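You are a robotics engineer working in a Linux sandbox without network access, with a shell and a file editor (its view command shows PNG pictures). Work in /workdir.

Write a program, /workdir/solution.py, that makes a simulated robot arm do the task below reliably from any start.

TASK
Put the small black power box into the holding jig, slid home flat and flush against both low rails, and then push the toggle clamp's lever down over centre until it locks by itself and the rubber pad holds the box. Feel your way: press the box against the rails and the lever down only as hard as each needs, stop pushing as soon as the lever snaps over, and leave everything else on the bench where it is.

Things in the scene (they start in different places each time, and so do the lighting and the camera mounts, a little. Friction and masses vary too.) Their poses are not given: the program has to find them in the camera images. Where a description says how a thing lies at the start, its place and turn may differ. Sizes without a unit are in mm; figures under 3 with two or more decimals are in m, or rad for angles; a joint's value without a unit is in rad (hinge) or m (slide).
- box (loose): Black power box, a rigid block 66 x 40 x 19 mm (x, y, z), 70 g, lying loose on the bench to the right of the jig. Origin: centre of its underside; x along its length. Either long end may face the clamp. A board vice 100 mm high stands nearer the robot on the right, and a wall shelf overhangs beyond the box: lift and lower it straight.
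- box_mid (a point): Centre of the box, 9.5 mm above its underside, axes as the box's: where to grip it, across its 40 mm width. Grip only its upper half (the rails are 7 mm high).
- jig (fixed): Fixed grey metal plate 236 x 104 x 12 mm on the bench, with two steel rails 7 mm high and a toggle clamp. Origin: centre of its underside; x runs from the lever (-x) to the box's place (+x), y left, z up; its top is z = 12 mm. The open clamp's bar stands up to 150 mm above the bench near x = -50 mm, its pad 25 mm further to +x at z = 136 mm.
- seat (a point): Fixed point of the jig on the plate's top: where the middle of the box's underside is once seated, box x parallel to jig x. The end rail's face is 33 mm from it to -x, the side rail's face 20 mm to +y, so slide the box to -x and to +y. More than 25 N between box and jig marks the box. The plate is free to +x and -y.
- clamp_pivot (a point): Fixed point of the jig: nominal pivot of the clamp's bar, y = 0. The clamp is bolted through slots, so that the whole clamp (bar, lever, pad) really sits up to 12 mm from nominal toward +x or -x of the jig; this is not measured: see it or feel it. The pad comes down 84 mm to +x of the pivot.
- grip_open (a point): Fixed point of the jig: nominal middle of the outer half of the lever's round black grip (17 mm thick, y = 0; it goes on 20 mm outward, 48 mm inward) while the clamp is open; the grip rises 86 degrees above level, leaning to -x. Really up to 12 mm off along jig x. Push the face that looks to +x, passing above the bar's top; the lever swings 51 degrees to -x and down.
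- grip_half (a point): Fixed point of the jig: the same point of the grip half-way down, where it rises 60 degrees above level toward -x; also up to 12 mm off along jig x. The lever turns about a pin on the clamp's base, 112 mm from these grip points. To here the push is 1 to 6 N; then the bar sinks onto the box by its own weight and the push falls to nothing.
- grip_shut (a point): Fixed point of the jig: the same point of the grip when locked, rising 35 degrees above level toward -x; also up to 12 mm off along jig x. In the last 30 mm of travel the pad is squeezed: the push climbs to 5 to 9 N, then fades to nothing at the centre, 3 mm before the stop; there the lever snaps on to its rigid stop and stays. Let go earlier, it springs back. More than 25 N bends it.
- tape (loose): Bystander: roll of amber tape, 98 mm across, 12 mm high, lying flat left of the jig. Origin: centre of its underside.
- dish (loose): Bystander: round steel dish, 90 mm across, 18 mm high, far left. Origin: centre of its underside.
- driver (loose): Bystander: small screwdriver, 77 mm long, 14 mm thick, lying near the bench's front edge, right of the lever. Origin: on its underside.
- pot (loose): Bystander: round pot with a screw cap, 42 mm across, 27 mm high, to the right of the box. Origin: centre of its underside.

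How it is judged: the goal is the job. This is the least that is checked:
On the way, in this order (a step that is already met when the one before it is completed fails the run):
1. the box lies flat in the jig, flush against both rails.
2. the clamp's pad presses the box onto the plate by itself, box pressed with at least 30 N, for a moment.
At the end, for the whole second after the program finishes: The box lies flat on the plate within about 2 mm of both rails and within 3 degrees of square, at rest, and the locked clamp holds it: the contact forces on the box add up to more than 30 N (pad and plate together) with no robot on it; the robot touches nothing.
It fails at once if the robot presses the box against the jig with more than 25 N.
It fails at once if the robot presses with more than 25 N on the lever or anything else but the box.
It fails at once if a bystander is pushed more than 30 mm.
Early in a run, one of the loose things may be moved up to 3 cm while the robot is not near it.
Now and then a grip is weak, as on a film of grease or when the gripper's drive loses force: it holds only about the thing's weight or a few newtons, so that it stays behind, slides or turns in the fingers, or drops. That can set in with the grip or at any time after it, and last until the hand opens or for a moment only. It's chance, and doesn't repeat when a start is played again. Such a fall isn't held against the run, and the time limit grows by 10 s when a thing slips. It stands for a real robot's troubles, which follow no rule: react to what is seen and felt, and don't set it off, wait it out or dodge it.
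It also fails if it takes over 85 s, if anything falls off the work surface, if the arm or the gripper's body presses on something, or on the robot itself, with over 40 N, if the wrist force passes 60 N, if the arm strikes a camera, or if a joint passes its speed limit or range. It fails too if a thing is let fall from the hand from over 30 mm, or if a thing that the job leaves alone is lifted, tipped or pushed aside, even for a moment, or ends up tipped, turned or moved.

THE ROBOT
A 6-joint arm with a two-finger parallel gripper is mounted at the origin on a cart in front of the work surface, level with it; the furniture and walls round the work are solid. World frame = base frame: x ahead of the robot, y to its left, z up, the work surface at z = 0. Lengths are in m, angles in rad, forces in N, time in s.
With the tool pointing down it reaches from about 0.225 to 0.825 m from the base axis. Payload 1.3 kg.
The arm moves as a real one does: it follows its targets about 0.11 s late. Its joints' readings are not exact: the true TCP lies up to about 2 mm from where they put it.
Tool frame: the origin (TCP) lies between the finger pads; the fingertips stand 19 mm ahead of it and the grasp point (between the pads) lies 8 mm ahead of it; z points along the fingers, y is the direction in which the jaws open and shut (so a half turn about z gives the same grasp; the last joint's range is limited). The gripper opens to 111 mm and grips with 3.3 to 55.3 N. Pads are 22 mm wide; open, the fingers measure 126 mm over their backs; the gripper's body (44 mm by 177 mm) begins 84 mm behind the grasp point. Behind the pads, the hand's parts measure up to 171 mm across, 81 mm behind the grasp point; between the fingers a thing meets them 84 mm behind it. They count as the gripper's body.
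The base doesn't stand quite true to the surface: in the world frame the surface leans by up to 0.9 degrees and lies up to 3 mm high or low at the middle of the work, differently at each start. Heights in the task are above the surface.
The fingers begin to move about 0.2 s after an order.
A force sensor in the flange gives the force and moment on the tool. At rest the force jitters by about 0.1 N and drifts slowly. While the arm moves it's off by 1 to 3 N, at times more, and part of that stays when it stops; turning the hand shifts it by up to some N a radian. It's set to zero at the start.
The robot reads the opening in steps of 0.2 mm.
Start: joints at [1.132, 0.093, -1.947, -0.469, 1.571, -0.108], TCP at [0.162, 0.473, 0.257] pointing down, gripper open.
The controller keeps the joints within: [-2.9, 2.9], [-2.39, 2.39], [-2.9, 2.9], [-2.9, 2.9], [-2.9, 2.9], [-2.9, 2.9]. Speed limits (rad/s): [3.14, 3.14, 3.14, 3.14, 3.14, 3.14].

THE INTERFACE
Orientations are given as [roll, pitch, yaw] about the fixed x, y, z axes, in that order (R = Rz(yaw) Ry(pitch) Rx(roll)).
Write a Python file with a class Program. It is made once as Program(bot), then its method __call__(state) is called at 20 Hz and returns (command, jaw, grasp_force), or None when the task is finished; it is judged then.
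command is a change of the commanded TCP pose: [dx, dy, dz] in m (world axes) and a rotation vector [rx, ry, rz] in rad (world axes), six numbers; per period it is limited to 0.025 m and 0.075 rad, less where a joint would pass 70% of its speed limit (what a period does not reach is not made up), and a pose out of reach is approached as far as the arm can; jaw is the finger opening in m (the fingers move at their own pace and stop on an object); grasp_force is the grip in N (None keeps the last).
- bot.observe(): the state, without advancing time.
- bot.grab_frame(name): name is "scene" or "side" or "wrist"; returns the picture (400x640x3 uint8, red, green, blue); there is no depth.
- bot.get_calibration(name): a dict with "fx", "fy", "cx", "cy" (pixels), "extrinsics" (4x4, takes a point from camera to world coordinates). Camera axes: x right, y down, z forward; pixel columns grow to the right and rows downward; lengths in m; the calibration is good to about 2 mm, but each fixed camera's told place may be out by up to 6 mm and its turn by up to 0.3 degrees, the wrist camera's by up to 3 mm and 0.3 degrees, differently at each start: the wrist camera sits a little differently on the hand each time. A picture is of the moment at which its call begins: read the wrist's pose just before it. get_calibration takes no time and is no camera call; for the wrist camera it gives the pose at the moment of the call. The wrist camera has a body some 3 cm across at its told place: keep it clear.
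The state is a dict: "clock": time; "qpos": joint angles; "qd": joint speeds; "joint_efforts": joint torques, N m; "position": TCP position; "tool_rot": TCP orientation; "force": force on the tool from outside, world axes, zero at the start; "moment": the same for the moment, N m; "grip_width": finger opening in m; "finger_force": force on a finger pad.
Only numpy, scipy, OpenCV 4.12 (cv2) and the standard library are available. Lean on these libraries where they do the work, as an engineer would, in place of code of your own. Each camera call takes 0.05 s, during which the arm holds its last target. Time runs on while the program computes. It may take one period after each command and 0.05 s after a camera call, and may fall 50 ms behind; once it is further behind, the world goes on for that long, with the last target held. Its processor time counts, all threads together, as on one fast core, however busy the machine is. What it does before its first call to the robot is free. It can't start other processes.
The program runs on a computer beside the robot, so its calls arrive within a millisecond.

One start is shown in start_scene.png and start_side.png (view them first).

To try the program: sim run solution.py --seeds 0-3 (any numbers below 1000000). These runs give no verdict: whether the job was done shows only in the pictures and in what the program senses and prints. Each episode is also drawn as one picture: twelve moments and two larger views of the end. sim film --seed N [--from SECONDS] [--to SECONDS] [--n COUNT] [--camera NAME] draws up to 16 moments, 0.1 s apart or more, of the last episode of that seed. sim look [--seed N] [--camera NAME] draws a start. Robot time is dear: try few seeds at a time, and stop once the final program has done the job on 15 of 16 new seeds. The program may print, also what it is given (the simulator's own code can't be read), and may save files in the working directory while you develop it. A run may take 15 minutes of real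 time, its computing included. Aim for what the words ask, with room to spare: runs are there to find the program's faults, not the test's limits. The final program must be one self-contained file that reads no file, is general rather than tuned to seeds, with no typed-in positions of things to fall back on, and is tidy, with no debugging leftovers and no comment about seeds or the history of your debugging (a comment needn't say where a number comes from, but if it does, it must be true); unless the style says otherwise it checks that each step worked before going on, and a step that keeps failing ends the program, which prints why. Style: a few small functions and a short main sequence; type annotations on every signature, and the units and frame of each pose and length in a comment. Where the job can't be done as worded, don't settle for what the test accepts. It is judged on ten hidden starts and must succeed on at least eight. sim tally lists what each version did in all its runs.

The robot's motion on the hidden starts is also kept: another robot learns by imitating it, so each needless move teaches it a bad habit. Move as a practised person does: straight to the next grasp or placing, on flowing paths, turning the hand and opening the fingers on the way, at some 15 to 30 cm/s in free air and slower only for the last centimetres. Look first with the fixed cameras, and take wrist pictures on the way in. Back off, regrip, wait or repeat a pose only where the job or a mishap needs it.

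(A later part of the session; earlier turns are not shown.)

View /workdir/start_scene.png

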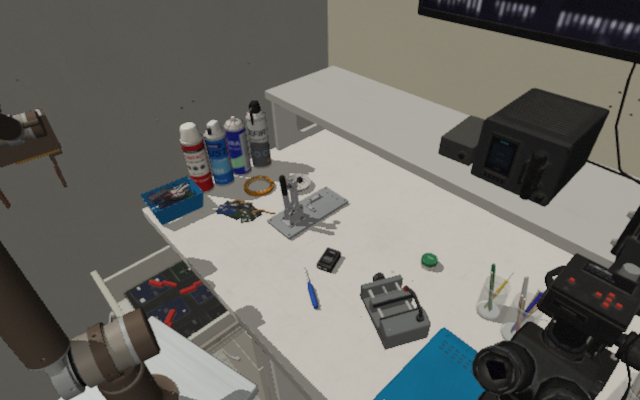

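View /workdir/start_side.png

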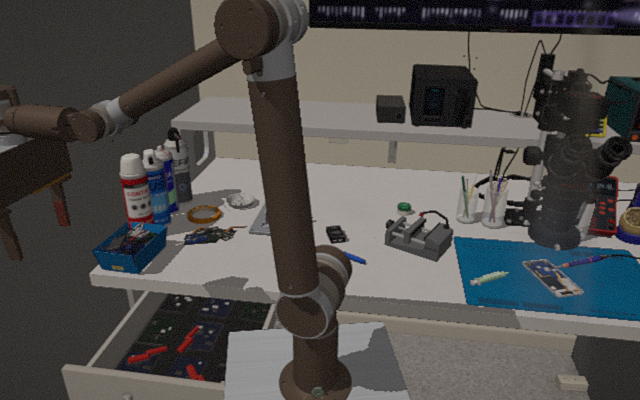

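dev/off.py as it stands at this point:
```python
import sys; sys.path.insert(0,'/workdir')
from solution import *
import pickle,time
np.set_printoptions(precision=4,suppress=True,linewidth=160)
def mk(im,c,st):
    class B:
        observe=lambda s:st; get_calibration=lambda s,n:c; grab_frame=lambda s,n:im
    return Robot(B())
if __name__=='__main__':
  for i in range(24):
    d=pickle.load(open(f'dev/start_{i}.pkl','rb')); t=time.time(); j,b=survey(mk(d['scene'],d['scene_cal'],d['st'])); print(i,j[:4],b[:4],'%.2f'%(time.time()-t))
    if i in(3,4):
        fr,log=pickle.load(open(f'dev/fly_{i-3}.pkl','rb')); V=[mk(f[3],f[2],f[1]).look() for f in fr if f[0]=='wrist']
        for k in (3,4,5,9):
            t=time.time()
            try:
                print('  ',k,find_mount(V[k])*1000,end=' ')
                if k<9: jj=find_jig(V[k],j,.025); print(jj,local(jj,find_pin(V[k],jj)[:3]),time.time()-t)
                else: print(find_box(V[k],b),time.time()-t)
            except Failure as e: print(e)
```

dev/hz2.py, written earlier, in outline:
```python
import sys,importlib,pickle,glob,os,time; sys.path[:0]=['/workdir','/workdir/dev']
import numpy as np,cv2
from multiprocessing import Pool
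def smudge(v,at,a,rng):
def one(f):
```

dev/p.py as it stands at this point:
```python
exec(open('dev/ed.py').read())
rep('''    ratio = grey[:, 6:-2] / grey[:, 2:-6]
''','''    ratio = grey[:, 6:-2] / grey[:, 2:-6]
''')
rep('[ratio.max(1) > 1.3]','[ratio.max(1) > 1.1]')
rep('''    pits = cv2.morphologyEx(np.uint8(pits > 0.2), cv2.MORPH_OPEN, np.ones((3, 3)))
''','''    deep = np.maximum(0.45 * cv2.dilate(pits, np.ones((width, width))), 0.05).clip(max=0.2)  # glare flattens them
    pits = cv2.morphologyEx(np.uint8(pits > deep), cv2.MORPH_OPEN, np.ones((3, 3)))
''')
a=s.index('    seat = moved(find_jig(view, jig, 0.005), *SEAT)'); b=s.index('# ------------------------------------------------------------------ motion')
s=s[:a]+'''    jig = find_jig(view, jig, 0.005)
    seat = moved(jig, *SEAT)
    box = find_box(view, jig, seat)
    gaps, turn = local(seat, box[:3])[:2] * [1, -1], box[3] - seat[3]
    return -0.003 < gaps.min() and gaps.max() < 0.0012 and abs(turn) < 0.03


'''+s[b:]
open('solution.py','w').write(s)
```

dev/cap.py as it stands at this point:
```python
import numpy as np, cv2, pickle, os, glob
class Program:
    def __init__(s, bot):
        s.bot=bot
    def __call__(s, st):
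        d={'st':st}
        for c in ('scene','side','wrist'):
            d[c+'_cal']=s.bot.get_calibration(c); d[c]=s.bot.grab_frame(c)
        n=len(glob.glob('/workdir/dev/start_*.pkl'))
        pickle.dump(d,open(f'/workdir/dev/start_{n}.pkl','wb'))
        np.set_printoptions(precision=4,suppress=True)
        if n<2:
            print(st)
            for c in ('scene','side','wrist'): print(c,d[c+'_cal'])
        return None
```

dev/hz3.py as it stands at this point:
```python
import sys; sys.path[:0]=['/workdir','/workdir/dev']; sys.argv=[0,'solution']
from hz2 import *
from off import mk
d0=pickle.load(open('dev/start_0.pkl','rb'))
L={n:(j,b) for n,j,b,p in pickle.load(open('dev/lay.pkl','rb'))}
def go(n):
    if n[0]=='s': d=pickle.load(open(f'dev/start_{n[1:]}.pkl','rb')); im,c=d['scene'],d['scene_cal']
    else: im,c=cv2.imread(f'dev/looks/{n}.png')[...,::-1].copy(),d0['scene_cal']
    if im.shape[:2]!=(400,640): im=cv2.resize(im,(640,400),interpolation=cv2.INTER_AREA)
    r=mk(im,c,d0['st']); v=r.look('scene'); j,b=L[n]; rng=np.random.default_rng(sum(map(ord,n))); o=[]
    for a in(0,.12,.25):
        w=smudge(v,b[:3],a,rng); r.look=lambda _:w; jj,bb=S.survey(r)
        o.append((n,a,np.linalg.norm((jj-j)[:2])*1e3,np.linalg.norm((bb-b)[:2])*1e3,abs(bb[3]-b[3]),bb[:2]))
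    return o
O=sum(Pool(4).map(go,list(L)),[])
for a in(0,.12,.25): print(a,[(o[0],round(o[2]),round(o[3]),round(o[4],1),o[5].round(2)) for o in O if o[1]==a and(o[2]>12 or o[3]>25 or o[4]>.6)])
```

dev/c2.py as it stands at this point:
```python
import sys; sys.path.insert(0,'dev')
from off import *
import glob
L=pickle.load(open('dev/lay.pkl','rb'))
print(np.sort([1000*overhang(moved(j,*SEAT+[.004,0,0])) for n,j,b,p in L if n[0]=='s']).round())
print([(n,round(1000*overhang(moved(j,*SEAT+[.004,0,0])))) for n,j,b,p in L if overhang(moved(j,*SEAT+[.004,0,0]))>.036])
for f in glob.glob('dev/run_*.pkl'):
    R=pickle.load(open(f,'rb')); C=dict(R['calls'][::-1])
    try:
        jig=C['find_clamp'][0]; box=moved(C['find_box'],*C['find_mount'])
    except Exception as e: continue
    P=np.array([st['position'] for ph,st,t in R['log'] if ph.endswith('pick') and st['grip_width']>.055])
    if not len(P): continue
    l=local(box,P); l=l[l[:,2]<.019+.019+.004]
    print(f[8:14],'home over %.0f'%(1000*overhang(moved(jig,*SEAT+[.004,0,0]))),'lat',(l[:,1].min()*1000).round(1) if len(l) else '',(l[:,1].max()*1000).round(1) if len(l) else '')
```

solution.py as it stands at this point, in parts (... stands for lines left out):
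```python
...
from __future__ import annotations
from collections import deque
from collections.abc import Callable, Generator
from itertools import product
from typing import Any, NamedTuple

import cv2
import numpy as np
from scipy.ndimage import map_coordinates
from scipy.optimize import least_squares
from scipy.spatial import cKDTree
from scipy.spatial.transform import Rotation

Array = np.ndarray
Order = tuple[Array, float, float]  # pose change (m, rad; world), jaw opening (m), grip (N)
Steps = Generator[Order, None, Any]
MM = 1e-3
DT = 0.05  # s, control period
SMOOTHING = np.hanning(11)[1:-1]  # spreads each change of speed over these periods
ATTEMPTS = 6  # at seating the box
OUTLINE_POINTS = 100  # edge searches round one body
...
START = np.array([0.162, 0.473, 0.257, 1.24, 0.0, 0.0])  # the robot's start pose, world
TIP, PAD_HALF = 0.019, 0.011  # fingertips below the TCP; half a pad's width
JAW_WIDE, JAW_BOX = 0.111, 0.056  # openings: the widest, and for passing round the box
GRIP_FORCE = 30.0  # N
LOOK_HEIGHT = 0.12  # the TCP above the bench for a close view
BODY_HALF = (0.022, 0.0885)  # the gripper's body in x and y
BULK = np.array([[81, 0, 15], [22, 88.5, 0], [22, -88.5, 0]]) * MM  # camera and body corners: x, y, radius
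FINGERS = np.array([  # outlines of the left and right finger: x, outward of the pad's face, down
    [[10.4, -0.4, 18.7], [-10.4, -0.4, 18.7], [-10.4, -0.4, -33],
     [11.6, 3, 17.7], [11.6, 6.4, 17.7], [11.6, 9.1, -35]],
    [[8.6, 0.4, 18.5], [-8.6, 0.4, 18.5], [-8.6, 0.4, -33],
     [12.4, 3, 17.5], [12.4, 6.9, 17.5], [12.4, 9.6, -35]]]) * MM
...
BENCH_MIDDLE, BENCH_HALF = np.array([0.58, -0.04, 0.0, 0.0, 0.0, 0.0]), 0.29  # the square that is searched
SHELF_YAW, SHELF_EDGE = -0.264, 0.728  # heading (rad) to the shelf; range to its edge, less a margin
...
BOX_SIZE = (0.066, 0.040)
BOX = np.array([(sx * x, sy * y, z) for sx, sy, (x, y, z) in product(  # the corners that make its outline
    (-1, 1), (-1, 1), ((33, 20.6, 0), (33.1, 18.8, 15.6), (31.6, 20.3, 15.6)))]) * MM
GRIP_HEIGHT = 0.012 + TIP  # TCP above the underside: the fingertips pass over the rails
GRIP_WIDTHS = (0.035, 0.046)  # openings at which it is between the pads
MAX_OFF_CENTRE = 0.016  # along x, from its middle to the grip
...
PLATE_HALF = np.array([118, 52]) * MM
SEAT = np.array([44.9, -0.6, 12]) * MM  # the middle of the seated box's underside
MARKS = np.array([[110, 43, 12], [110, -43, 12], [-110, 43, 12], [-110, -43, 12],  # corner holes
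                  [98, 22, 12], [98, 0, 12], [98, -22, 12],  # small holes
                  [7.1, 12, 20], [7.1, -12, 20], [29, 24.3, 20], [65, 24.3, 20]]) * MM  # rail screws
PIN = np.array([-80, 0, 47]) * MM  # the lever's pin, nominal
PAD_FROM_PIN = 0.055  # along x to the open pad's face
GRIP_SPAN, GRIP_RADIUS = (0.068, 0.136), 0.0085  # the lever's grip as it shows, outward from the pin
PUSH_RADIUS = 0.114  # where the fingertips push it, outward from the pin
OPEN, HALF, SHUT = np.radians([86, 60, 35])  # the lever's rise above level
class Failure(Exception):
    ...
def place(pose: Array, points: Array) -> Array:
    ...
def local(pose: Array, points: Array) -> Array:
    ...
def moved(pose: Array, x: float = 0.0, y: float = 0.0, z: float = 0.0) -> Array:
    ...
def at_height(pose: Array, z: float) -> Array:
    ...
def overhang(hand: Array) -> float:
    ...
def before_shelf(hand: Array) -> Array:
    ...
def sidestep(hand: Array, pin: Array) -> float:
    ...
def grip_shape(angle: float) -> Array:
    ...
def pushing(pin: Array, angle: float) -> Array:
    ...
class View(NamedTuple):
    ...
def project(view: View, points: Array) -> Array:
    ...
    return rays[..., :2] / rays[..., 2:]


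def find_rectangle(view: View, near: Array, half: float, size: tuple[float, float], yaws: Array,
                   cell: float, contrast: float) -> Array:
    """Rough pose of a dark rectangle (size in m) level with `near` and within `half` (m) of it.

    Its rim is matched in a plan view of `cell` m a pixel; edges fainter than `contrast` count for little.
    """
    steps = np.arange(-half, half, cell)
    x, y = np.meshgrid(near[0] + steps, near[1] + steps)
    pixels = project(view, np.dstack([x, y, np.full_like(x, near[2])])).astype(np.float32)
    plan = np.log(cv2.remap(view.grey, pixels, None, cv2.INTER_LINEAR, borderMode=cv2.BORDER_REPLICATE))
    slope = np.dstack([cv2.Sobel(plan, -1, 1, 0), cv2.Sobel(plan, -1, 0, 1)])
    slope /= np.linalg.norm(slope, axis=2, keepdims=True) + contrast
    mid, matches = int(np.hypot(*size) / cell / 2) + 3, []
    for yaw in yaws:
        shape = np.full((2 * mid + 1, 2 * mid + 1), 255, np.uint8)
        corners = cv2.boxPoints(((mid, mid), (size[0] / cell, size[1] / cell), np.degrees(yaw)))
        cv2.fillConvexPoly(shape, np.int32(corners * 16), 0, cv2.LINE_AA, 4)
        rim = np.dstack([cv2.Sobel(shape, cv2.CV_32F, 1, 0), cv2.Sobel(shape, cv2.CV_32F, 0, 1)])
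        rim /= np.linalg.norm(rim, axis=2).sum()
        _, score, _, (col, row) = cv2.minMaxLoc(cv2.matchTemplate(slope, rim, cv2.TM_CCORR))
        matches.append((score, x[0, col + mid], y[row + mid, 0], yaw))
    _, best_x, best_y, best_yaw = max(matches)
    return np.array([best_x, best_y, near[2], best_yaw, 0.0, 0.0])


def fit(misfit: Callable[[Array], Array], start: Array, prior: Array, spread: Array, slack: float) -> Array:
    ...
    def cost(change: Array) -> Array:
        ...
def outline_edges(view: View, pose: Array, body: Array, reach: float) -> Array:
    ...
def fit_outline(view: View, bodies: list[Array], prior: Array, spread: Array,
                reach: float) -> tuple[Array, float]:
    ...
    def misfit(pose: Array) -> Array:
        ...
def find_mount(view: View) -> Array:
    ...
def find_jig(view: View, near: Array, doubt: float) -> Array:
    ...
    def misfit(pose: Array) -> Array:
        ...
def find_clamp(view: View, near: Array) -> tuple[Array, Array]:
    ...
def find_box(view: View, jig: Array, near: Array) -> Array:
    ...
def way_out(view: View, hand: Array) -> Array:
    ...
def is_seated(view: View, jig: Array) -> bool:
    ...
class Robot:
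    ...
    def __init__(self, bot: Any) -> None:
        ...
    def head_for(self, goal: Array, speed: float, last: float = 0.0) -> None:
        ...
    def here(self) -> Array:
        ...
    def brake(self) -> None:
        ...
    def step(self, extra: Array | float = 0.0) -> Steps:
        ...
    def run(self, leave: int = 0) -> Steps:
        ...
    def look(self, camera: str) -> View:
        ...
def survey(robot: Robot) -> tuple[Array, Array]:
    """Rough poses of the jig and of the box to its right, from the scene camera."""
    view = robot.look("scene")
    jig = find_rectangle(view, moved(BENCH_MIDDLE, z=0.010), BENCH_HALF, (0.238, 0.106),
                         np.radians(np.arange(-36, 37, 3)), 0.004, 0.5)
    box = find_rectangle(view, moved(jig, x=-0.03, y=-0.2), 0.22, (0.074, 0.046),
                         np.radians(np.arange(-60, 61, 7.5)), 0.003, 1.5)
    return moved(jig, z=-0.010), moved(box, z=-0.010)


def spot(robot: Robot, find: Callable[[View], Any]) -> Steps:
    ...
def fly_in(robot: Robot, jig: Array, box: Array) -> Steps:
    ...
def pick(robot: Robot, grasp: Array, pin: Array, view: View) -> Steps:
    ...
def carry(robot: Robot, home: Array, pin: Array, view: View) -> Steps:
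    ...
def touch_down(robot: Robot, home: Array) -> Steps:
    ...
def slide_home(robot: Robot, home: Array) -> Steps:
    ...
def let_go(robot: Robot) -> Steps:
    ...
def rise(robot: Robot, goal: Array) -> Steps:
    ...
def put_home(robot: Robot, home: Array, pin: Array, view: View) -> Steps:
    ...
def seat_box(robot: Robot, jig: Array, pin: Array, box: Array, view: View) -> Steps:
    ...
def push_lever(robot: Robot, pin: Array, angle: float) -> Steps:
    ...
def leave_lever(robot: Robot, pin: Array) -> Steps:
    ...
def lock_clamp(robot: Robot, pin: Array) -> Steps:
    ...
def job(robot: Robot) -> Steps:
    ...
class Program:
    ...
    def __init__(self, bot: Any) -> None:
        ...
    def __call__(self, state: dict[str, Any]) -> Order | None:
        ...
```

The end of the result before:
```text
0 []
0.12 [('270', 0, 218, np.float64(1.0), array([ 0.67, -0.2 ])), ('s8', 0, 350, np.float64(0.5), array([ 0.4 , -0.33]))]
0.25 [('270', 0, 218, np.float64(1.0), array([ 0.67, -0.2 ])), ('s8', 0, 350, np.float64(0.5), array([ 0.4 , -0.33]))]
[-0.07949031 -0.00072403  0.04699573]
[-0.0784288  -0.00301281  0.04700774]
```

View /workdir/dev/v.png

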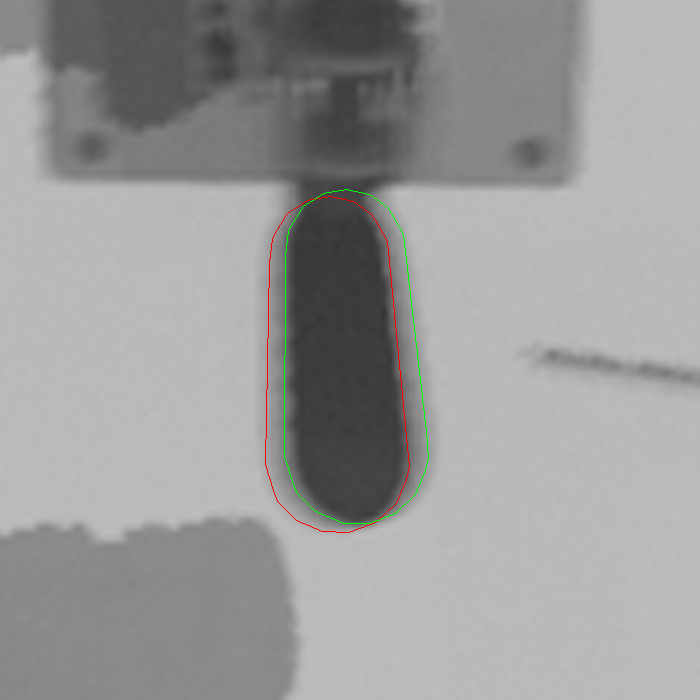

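```bash
cd /workdir && cat > dev/sv.py <<'E'
import sys; sys.path[:0]=['/workdir','/workdir/dev']
from off import *
d0=pickle.load(open('dev/start_0.pkl','rb')); T=[]
for n,j,b,p in pickle.load(open('dev/lay.pkl','rb')):
    if n[0]=='s': d=pickle.load(open(f'dev/start_{n[1:]}.pkl','rb')); im,c=d['scene'],d['scene_cal']
    else: im,c=cv2.imread(f'dev/looks/{n}.png')[...,::-1].copy(),d0['scene_cal']
    if im.shape[:2]!=(400,640): im=cv2.resize(im,(640,400),interpolation=cv2.INTER_AREA)
    r=mk(im,c,d0['st']); v=r.look('scene'); j,b=survey(r); im=im[...,::-1].copy()
    if n=='270': print(j,b)
    cv2.circle(im,tuple(np.int32(project(v,b[:3]+[0,0,.01]))),17,(0,0,255),1); cv2.circle(im,tuple(np.int32(project(v,j[:3]+[0,0,.01]))),3,(0,255,255),-1)
    t=im[180:330,270:480].copy(); cv2.putText(t,n,(2,145),0,.45,(255,0,0),1); T.append(cv2.resize(t,(168,120),interpolation=cv2.INTER_AREA))
T+=[T[0]*0]*4
cv2.imwrite('dev/v.png',np.vstack([np.hstack(T[i:i+9]) for i in range(0,108,9)]))
E
python3 dev/sv.py
```

View /workdir/dev/v.png

```text
[ 0.606 -0.018  0.     0.     0.     0.   ] [ 0.485  -0.327   0.     -0.7854  0.      0.    ]
```

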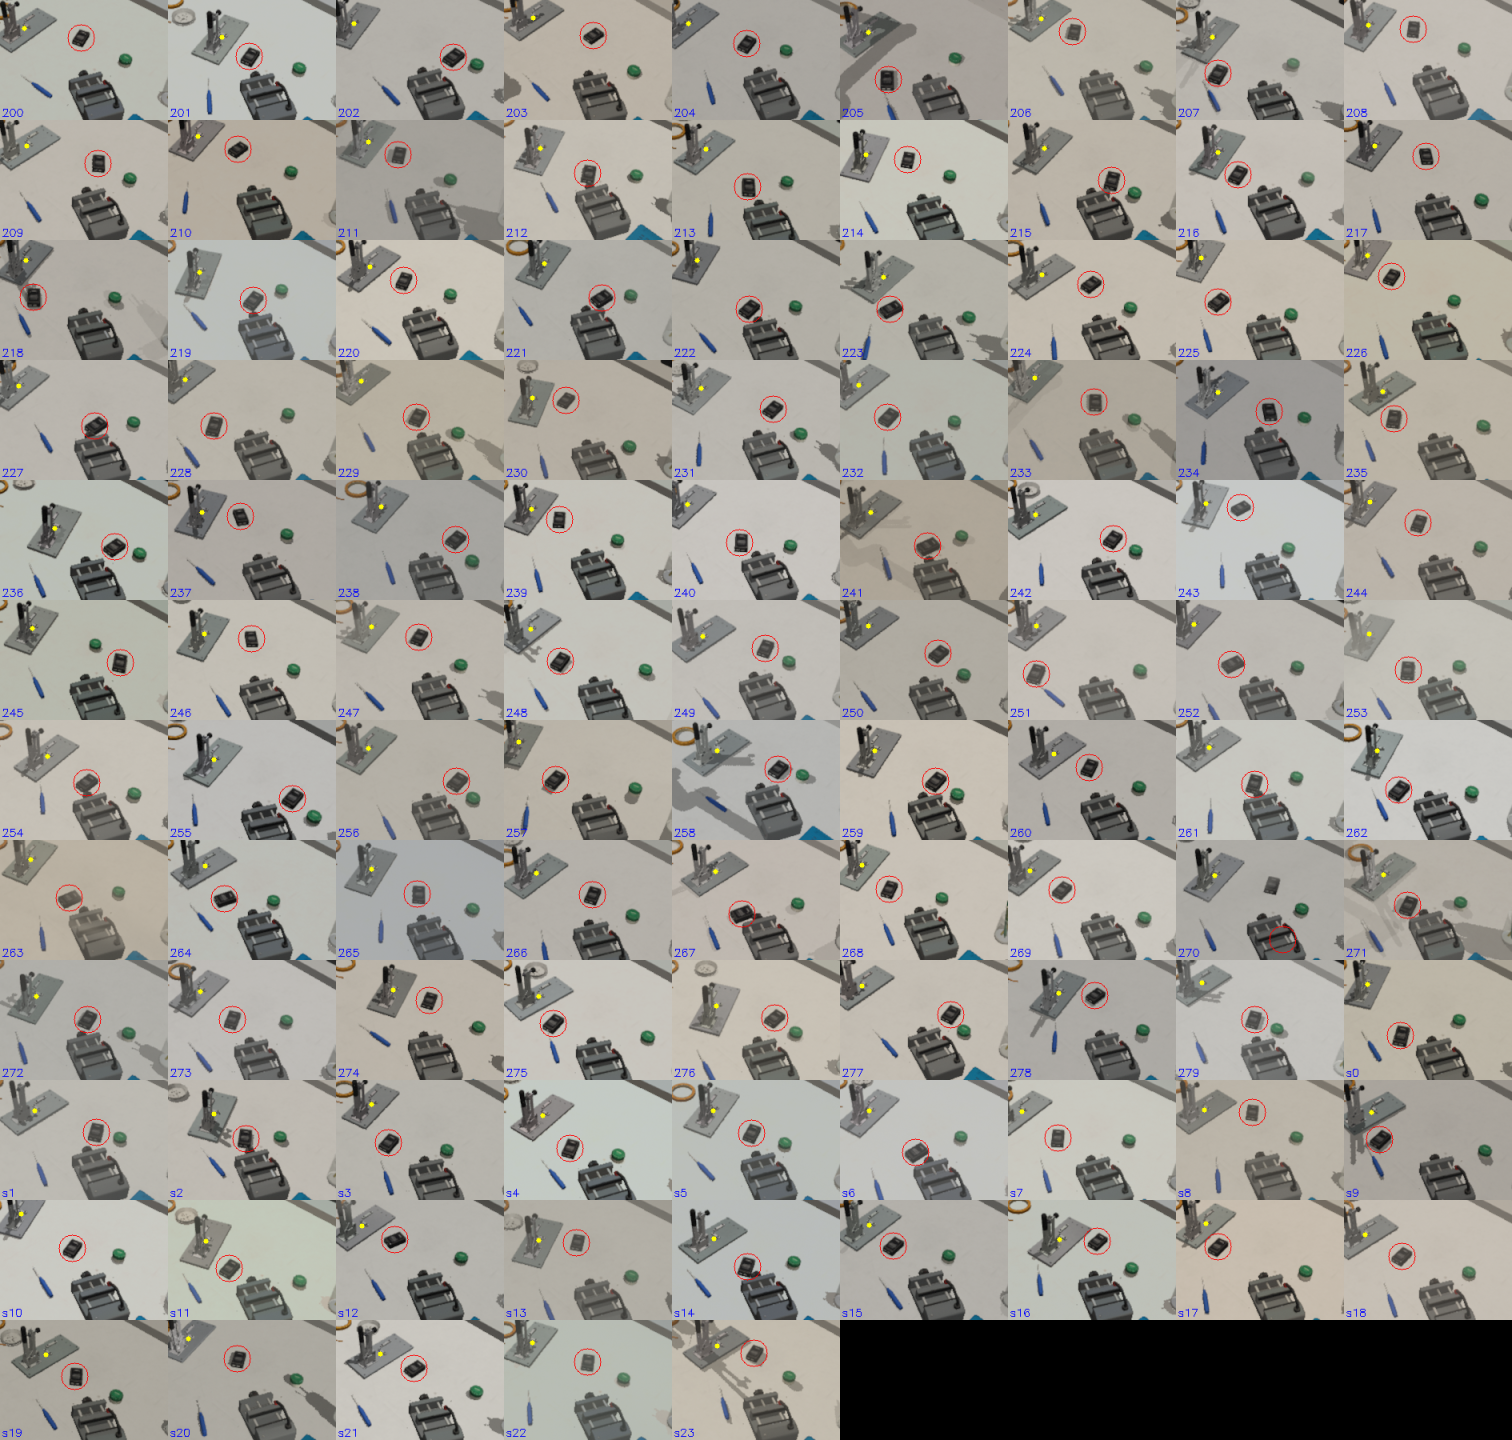

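```bash
cd /workdir && cat > dev/sv2.py <<'E'
import sys; sys.path[:0]=['/workdir','/workdir/dev']; sys.argv=[0,'solution']
from hz2 import *
from off import mk
d0=pickle.load(open('dev/start_0.pkl','rb'))
L={n:(j,b) for n,j,b,p in pickle.load(open('dev/lay.pkl','rb'))}; L['270'][1][:2]=.67,-.2
def score(view,near,size,contrast,blur,clut,half=.22,cell=.003):
    steps=np.arange(-half,half,cell); x,y=np.meshgrid(near[0]+steps,near[1]+steps)
    px=S.project(view,np.dstack([x,y,np.full_like(x,near[2])])).astype(np.float32)
    plan=np.log(cv2.remap(view.grey,px,None,cv2.INTER_LINEAR,borderMode=cv2.BORDER_REPLICATE))
    if blur: plan=cv2.GaussianBlur(plan,(0,0),blur)
    sl=np.dstack([cv2.Sobel(plan,-1,1,0),cv2.Sobel(plan,-1,0,1)]); sl/=np.linalg.norm(sl,axis=2,keepdims=True)+contrast
    mid=int(np.hypot(*size)/cell/2)+3; best=None
    for yaw in np.radians(np.arange(-60,61,7.5)):
        sh=np.full((2*mid+1,)*2,255,np.uint8); c=cv2.boxPoints(((mid,mid),(size[0]/cell,size[1]/cell),np.degrees(yaw))); cv2.fillConvexPoly(sh,np.int32(c*16),0,cv2.LINE_AA,4)
        rim=np.dstack([cv2.Sobel(sh,cv2.CV_32F,1,0),cv2.Sobel(sh,cv2.CV_32F,0,1)]); rim/=np.linalg.norm(rim,axis=2).sum()
        m=cv2.matchTemplate(sl,rim,cv2.TM_CCORR); best=m if best is None else np.maximum(best,m)
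    return best,x[mid:-mid,mid:-mid],y[mid:-mid,mid:-mid]
OPT=[(s,c,b,0) for s in((.074,.046),(.070,.044)) for c in(1.5,.5) for b in(0,1.2,2)]
def go(n):
    if n[0]=='s': d=pickle.load(open(f'dev/start_{n[1:]}.pkl','rb')); im,c=d['scene'],d['scene_cal']
    else: im,c=cv2.imread(f'dev/looks/{n}.png')[...,::-1].copy(),d0['scene_cal']
    if im.shape[:2]!=(400,640): im=cv2.resize(im,(640,400),interpolation=cv2.INTER_AREA)
    v=mk(im,c,d0['st']).look('scene'); j,b=L[n]; rng=np.random.default_rng(sum(map(ord,n))); o=[]
    for w in(v,smudge(v,b[:3],.12,rng)):
        for op in OPT:
            m,x,y=score(w,S.moved(j,-.03,-.2,.01),*op); r=np.hypot(x-b[0],y-b[1]); o.append(m[r<.02].max()/m[r>.04].max())
    return o
O=np.array(Pool(4).map(go,list(L))).reshape(len(L),2,-1)
for k,op in enumerate(OPT): print(op,np.sort(O[:,0,k])[[0,1,2,5,50]].round(2),np.sort(O[:,1,k])[[0,1,2,5,50]].round(2))
E
export OMP_NUM_THREADS=1 OPENBLAS_NUM_THREADS=1; python3 dev/sv2.py
```

```text
((0.074, 0.046), 1.5, 0, 0) [0.98 1.01 1.07 1.09 1.43] [0.96 1.06 1.08 1.16 1.5 ]
((0.074, 0.046), 1.5, 1.2, 0) [1.21 1.26 1.27 1.4  1.6 ] [1.17 1.2  1.25 1.33 1.6 ]
((0.074, 0.046), 1.5, 2, 0) [1.3  1.44 1.45 1.54 1.72] [1.24 1.36 1.39 1.42 1.67]
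((0.074, 0.046), 0.5, 0, 0) [1.02 1.04 1.04 1.07 1.39] [1.08 1.09 1.1  1.16 1.46]
((0.074, 0.046), 0.5, 1.2, 0) [1.27 1.29 1.31 1.37 1.51] [1.31 1.31 1.31 1.34 1.53]
((0.074, 0.046), 0.5, 2, 0) [1.35 1.38 1.4  1.46 1.57] [1.27 1.36 1.42 1.42 1.57]
((0.07, 0.044), 1.5, 0, 0) [0.95 1.04 1.05 1.08 1.45] [0.99 1.08 1.09 1.15 1.5 ]
((0.07, 0.044), 1.5, 1.2, 0) [1.19 1.29 1.34 1.42 1.64] [1.13 1.26 1.28 1.36 1.6 ]
((0.07, 0.044), 1.5, 2, 0) [1.29 1.47 1.47 1.53 1.7 ] [1.23 1.28 1.41 1.45 1.66]
((0.07, 0.044), 0.5, 0, 0) [0.99 1.01 1.03 1.07 1.34] [1.09 1.09 1.11 1.14 1.42]
((0.07, 0.044), 0.5, 1.2, 0) [1.28 1.3  1.31 1.35 1.5 ] [1.2  1.26 1.28 1.36 1.53]
((0.07, 0.044), 0.5, 2, 0) [1.31 1.35 1.36 1.4  1.53] [1.18 1.33 1.33 1.38 1.54]
```

```bash
cd /workdir && cat > dev/p.py <<'E'
exec(open('dev/ed.py').read())
rep('from scipy.ndimage import map_coordinates','from scipy.ndimage import gaussian_filter, map_coordinates')
rep('cell: float, contrast: float) -> Array:','cell: float, contrast: float, blur: float = 0.0) -> Array:')
rep('''    Its rim is matched in a plan view of `cell` m a pixel; edges fainter than `contrast` count for little.
''','''    Its rim is matched in a plan view of `cell` m a pixel. Edges fainter than `contrast` count
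    for little, and detail finer than `blur` (m) is smoothed away.
''')
rep('''    slope = np.dstack([cv2.Sobel(plan''','''    plan = gaussian_filter(plan, blur / cell)
    slope = np.dstack([cv2.Sobel(plan''')
rep('7.5)), 0.003, 1.5)','7.5)), 0.003, 1.5, blur=0.006)')
open('solution.py','w').write(s)
E
python3 dev/p.py; export OMP_NUM_THREADS=1 OPENBLAS_NUM_THREADS=1; sed -i 's/o\[3\]>25 or o\[4\]>.6/o[3]>10 or o[4]>.2/' dev/hz3.py; python3 dev/hz3.py; awk 'length>115' solution.py; sim run solution.py --seeds 301;  sim run solution.py --seeds 270
```

```text
0 [('270', 0, 219, np.float64(1.0), array([ 0.67, -0.21]))]
0.12 [('270', 0, 219, np.float64(1.0), array([ 0.67, -0.21]))]
0.25 [('270', 0, 219, np.float64(1.0), array([ 0.67, -0.21]))]
seed 301: ran (16.35 s)
  peaks (forces smoothed over 0.04 s; joint_speed as a share of its limit): {'wrist_N': 8.69, 'joint_speed': 0.24}
  printed:
    done: the box is home and the clamp is locked
seed 301 drawn, picture: /workdir/pics/film_74_301.png
1 run
seed 270: ran (17.9 s)
  peaks (forces smoothed over 0.04 s; joint_speed as a share of its limit): {'wrist_N': 7.14, 'joint_speed': 0.29}
  printed:
    done: the box is home and the clamp is locked
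seed 270 drawn, picture: /workdir/pics/film_75_270.png
1 run
```

```bash
cd /workdir && md5sum solution.py; sim run solution.py --seeds 400-403 && sim run solution.py --seeds 404-407
```

```text
7579dde7d915a413cda91827cebfcef1  solution.py
seed 400: ran (16.85 s)
  peaks (forces smoothed over 0.04 s; joint_speed as a share of its limit): {'wrist_N': 8.66, 'joint_speed': 0.19}
  printed:
    done: the box is home and the clamp is locked
seed 401: ran (17.0 s)
  peaks (forces smoothed over 0.04 s; joint_speed as a share of its limit): {'wrist_N': 7.93, 'joint_speed': 0.28}
  printed:
    done: the box is home and the clamp is locked
seed 402: ran (18.0 s)
  peaks (forces smoothed over 0.04 s; joint_speed as a share of its limit): {'wrist_N': 6.95, 'joint_speed': 0.37}
  printed:
    done: the box is home and the clamp is locked
seed 403: ran (18.05 s)
  peaks (forces smoothed over 0.04 s; joint_speed as a share of its limit): {'wrist_N': 9.13, 'joint_speed': 0.22}
  printed:
    done: the box is home and the clamp is locked
seed 400 drawn, picture: /workdir/pics/film_79_400.png
seed 401 drawn, picture: /workdir/pics/film_79_401.png
seed 402 drawn, picture: /workdir/pics/film_79_402.png
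seed 403 drawn, picture: /workdir/pics/film_79_403.png
4 run
seed 404: ran (17.3 s)
  peaks (forces smoothed over 0.04 s; joint_speed as a share of its limit): {'wrist_N': 7.48, 'joint_speed': 0.19}
  printed:
    done: the box is home and the clamp is locked
seed 405: ran (18.95 s)
  peaks (forces smoothed over 0.04 s; joint_speed as a share of its limit): {'wrist_N': 8.02, 'joint_speed': 0.23}
  printed:
    done: the box is home and the clamp is locked
seed 406: ran (17.55 s)
  peaks (forces smoothed over 0.04 s; joint_speed as a share of its limit): {'wrist_N': 6.95, 'joint_speed': 0.3}
  printed:
    done: the box is home and the clamp is locked
seed 407: ran (16.75 s)
  peaks (forces smoothed over 0.04 s; joint_speed as a share of its limit): {'wrist_N': 7.73, 'joint_speed': 0.38}
  printed:
    done: the box is home and the clamp is locked
seed 404 drawn, picture: /workdir/pics/film_83_404.png
seed 405 drawn, picture: /workdir/pics/film_83_405.png
seed 406 drawn, picture: /workdir/pics/film_83_406.png
seed 407 drawn, picture: /workdir/pics/film_83_407.png
4 run
```

```bash
cd /workdir && cat > dev/sheet.py <<'E'
import sys,glob,cv2,numpy as np,os
T=[]
for s in sys.argv[1:]:
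    im=cv2.imread(max(glob.glob(f'pics/film_*_{s}.png'),key=os.path.getmtime))
    a=cv2.resize(im[60:220,660:860],(375,300),interpolation=cv2.INTER_CUBIC); b=cv2.resize(im[510:670,960:1160],(375,300),interpolation=cv2.INTER_CUBIC)
    t=np.hstack([a,b,cv2.resize(im[675:,:600],(400,300),interpolation=cv2.INTER_AREA)]); cv2.putText(t,s,(4,290),0,.7,(0,0,255),2); T.append(t)
cv2.imwrite('dev/v.png',np.hstack([np.vstack(T[:4]),np.vstack(T[4:])]))
E
python3 dev/sheet.py 400 401 402 403 404 405 406 407
```

View /workdir/dev/v.png

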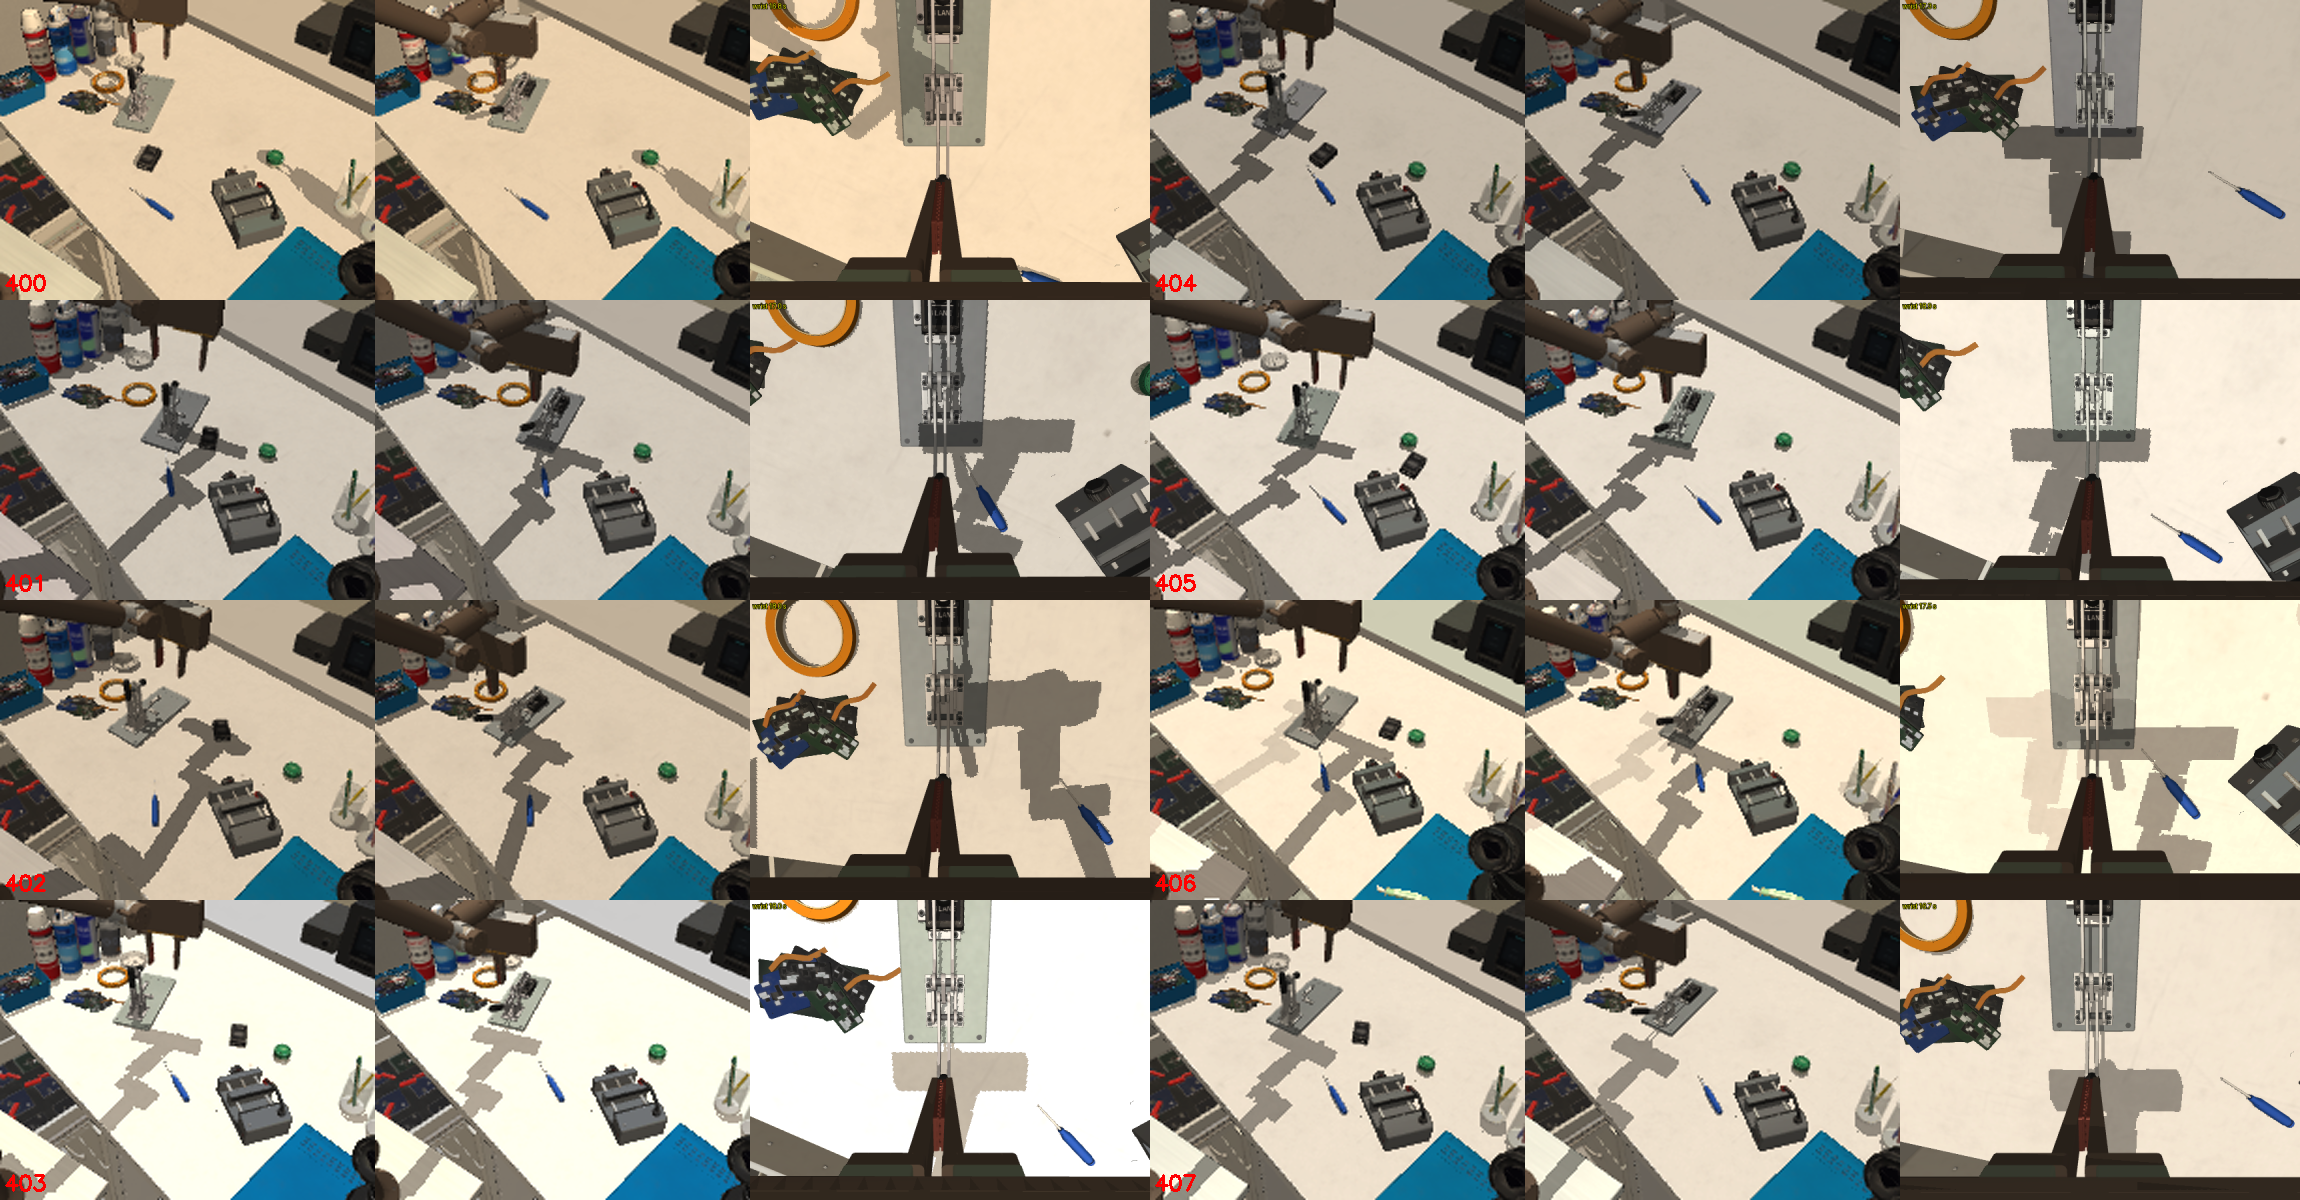

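```bash
cd /workdir && sim run solution.py --seeds 408-411 && sim run solution.py --seeds 412-415; python3 dev/sheet.py 408 409 410 411 412 413 414 415
```

View /workdir/dev/v.png

```text
seed 408: ran (17.0 s)
  peaks (forces smoothed over 0.04 s; joint_speed as a share of its limit): {'wrist_N': 7.3, 'joint_speed': 0.36}
  printed:
    done: the box is home and the clamp is locked
seed 409: ran (16.6 s)
  peaks (forces smoothed over 0.04 s; joint_speed as a share of its limit): {'wrist_N': 7.0, 'joint_speed': 0.24}
  printed:
    done: the box is home and the clamp is locked
seed 410: ran (16.4 s)
  peaks (forces smoothed over 0.04 s; joint_speed as a share of its limit): {'wrist_N': 6.86, 'joint_speed': 0.19}
  printed:
    done: the box is home and the clamp is locked
seed 411: ran (16.3 s)
  peaks (forces smoothed over 0.04 s; joint_speed as a share of its limit): {'wrist_N': 7.67, 'joint_speed': 0.19}
  printed:
    done: the box is home and the clamp is locked
seed 408 drawn, picture: /workdir/pics/film_87_408.png
seed 409 drawn, picture: /workdir/pics/film_87_409.png
seed 410 drawn, picture: /workdir/pics/film_87_410.png
seed 411 drawn, picture: /workdir/pics/film_87_411.png
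4 run
seed 412: ran (18.7 s)
  peaks (forces smoothed over 0.04 s; joint_speed as a share of its limit): {'wrist_N': 7.57, 'joint_speed': 0.25}
  printed:
    done: the box is home and the clamp is locked
seed 413: ran (17.8 s)
  peaks (forces smoothed over 0.04 s; joint_speed as a share of its limit): {'wrist_N': 8.05, 'joint_speed': 0.33}
  printed:
    done: the box is home and the clamp is locked
seed 414: ran (21.85 s)
  peaks (forces smoothed over 0.04 s; joint_speed as a share of its limit): {'wrist_N': 8.45, 'joint_speed': 0.31}
  printed:
    trying again: the box is not flush against both rails
    done: the box is home and the clamp is locked
seed 415: ran (17.9 s)
  peaks (forces smoothed over 0.04 s; joint_speed as a share of its limit): {'wrist_N': 8.0, 'joint_speed': 0.2}
  printed:
    done: the box is home and the clamp is locked
seed 412 drawn, picture: /workdir/pics/film_91_412.png
seed 413 drawn, picture: /workdir/pics/film_91_413.png
seed 414 drawn, picture: /workdir/pics/film_91_414.png
seed 415 drawn, picture: /workdir/pics/film_91_415.png
4 run
```

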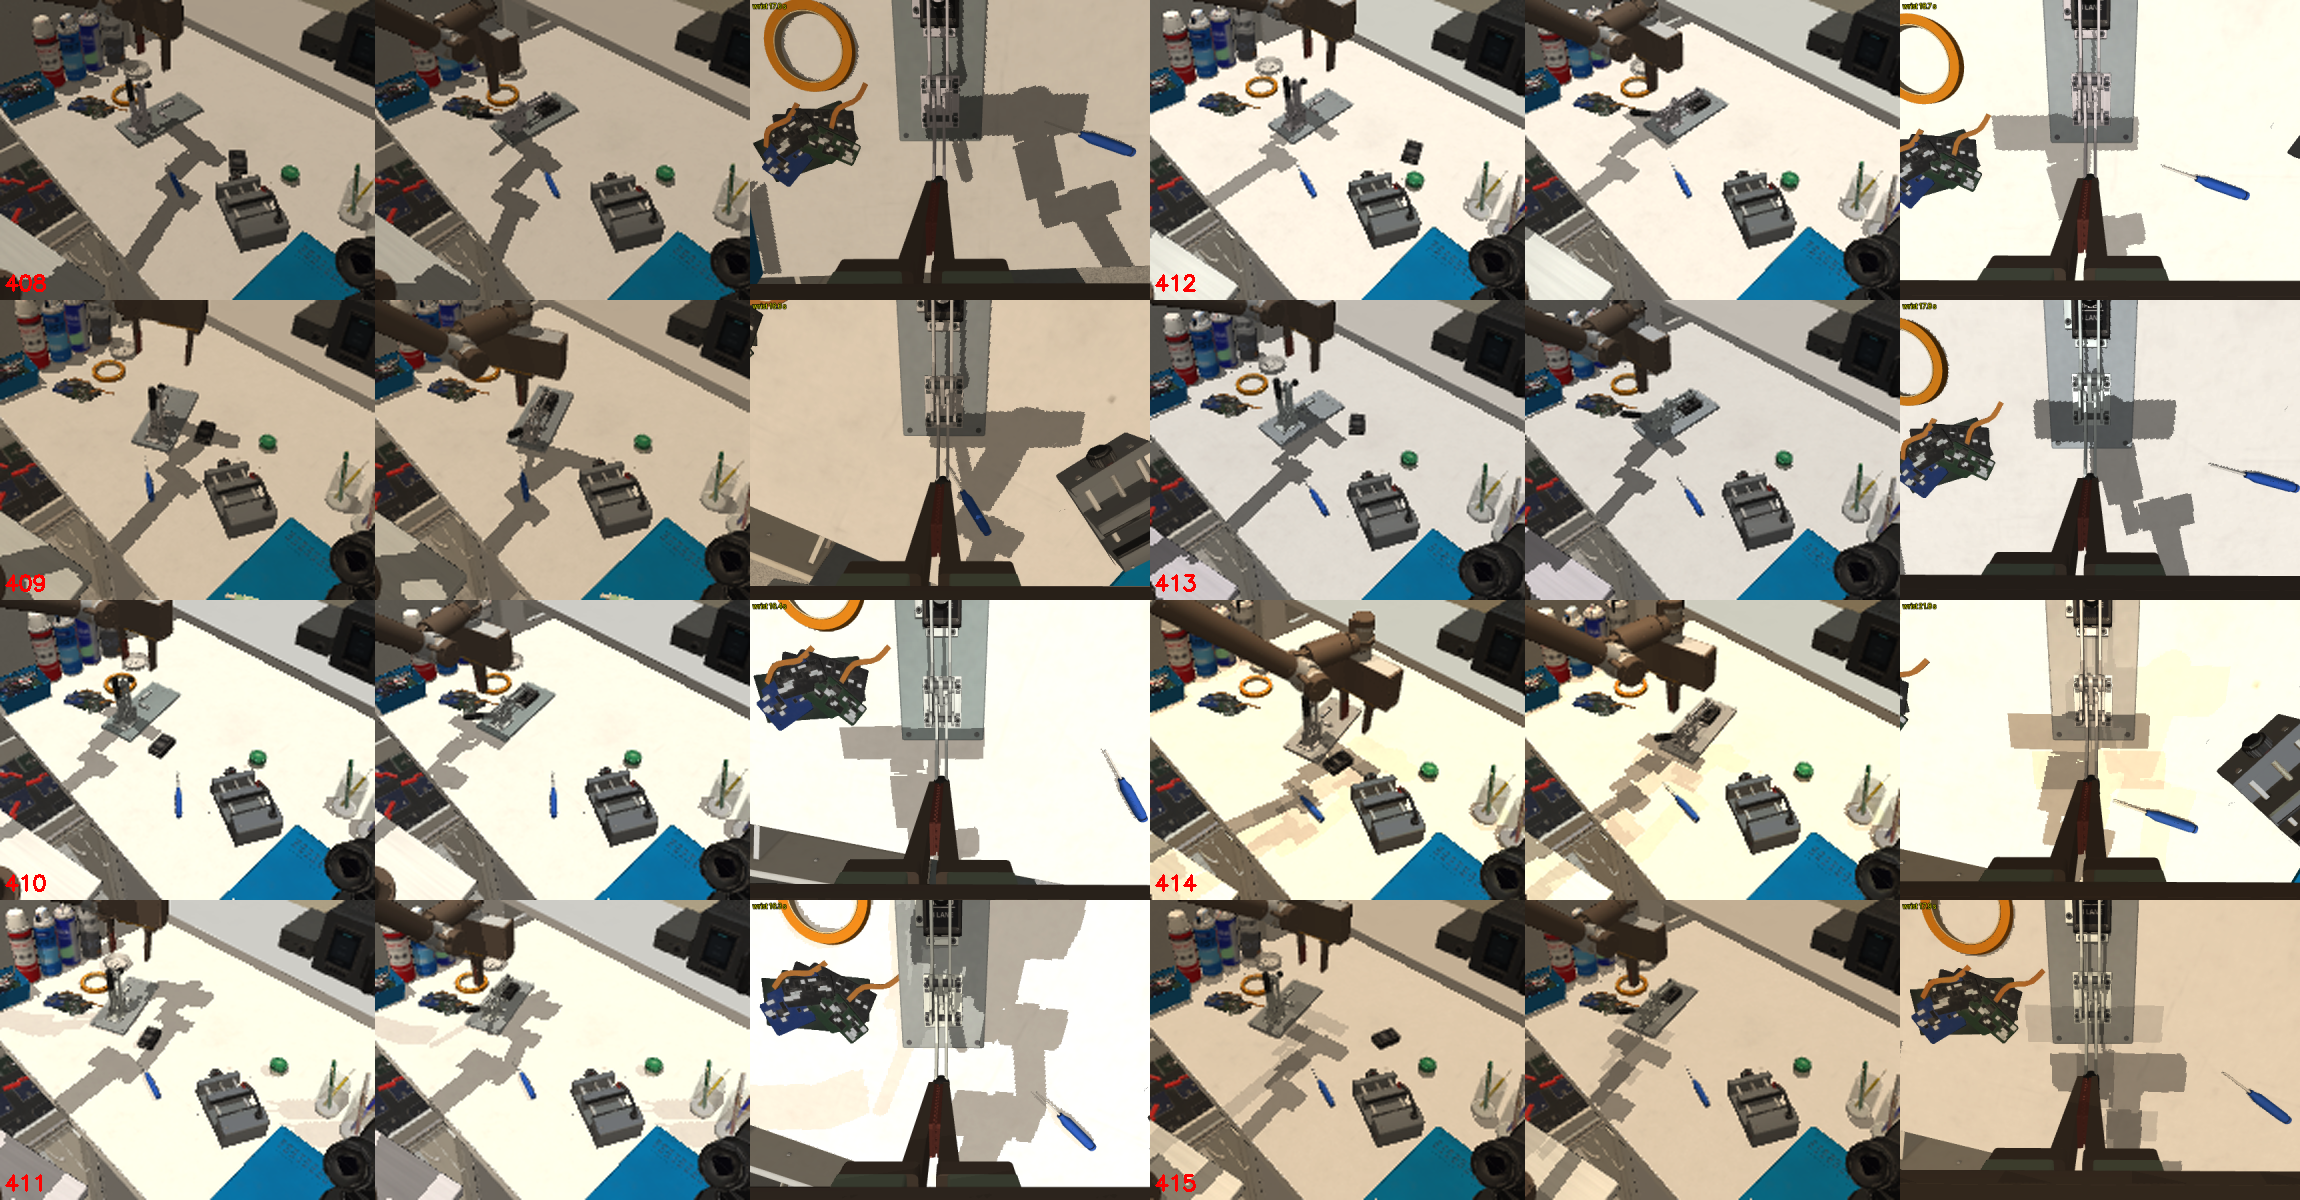

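```bash
cd /workdir && sim film --seed 414 --from 5.6 --to 11.1 --n 12 --camera wrist; sim tally | tail -45; md5sum solution.py; wc -l solution.py; grep -n -i "seed\|debug\|pickle\|open(" solution.py
```

View /workdir/pics/part_5_414.png

```text
picture: /workdir/pics/part_5_414.png
versions 1-9: 45 runs
version 10, dev/t-0.075.py: 2 runs, on seeds 19-20; peak wrist force 8 N, highest fall 4 mm, largest shift of a thing to be left alone 0 mm
version 11, dev/t.py: 2 runs, on seeds 18,21; peak wrist force 8 N, highest fall 4 mm, largest shift of a thing to be left alone 0 mm
version 12, solution.py: 8 runs, on seeds 100-107; peak wrist force 19 N, highest fall 6 mm, largest shift of a thing to be left alone 256 mm
version 13, dev/t.py: 1 runs, on seeds 107; peak wrist force 19 N, highest fall 6 mm, largest shift of a thing to be left alone 256 mm
version 14, dev/t.py: 4 runs, on seeds 107,245,274,277; peak wrist force 10 N, highest fall 0 mm, largest shift of a thing to be left alone 58 mm
version 15, dev/t.py: 3 runs, on seeds 215,256,277; peak wrist force 9 N, highest fall 0 mm, largest shift of a thing to be left alone 0 mm
version 16, dev/f.py: 1 runs, on seeds 277; peak wrist force 8 N, highest fall 4 mm, largest shift of a thing to be left alone 0 mm
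version 17, dev/f.py: 1 runs, on seeds 202; peak wrist force 8 N, highest fall 15 mm, largest shift of a thing to be left alone 0 mm
version 18, dev/f.py: 1 runs, on seeds 251; peak wrist force 7 N, highest fall 4 mm, largest shift of a thing to be left alone 0 mm
version 19, solution.py: 4 runs, on seeds 300-303; peak wrist force 9 N, highest fall 0 mm, largest shift of a thing to be left alone 0 mm
version 20, dev/t.py: 1 runs, on seeds 301; peak wrist force 9 N, highest fall 0 mm, largest shift of a thing to be left alone 0 mm
version 21, solution.py as it stands: 18 runs, on seeds 270,301,400-415; peak wrist force 9 N, highest fall 0 mm, largest shift of a thing to be left alone 0 mm
7579dde7d915a413cda91827cebfcef1  solution.py
627 solution.py
```

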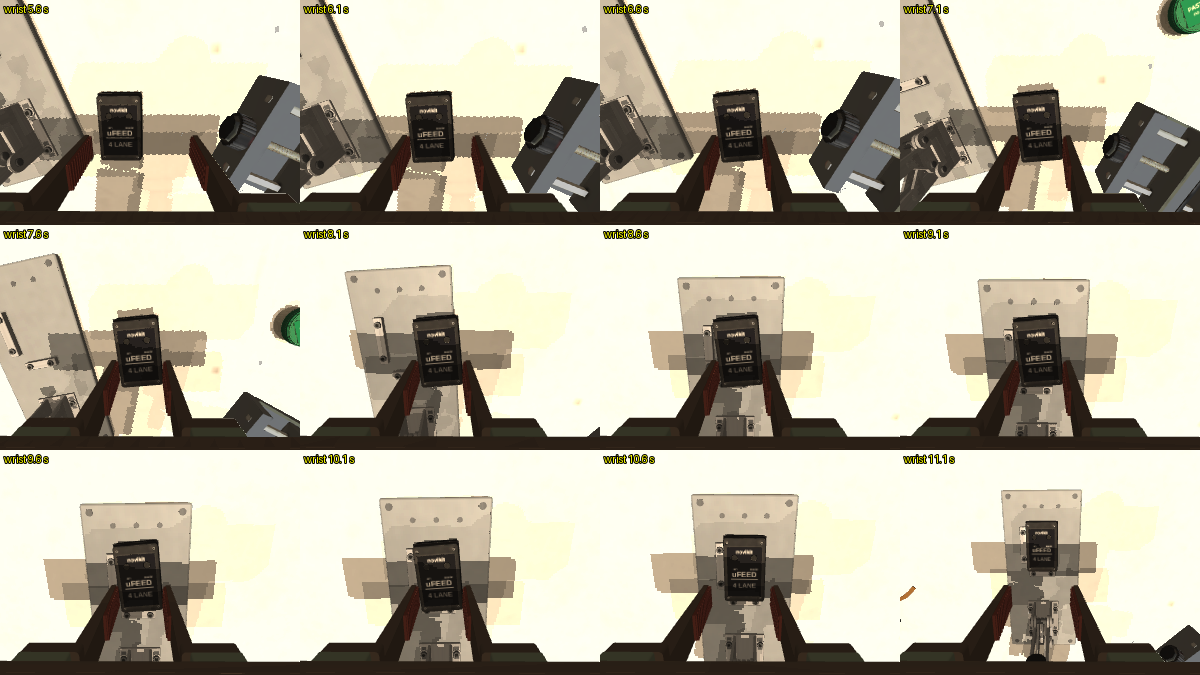

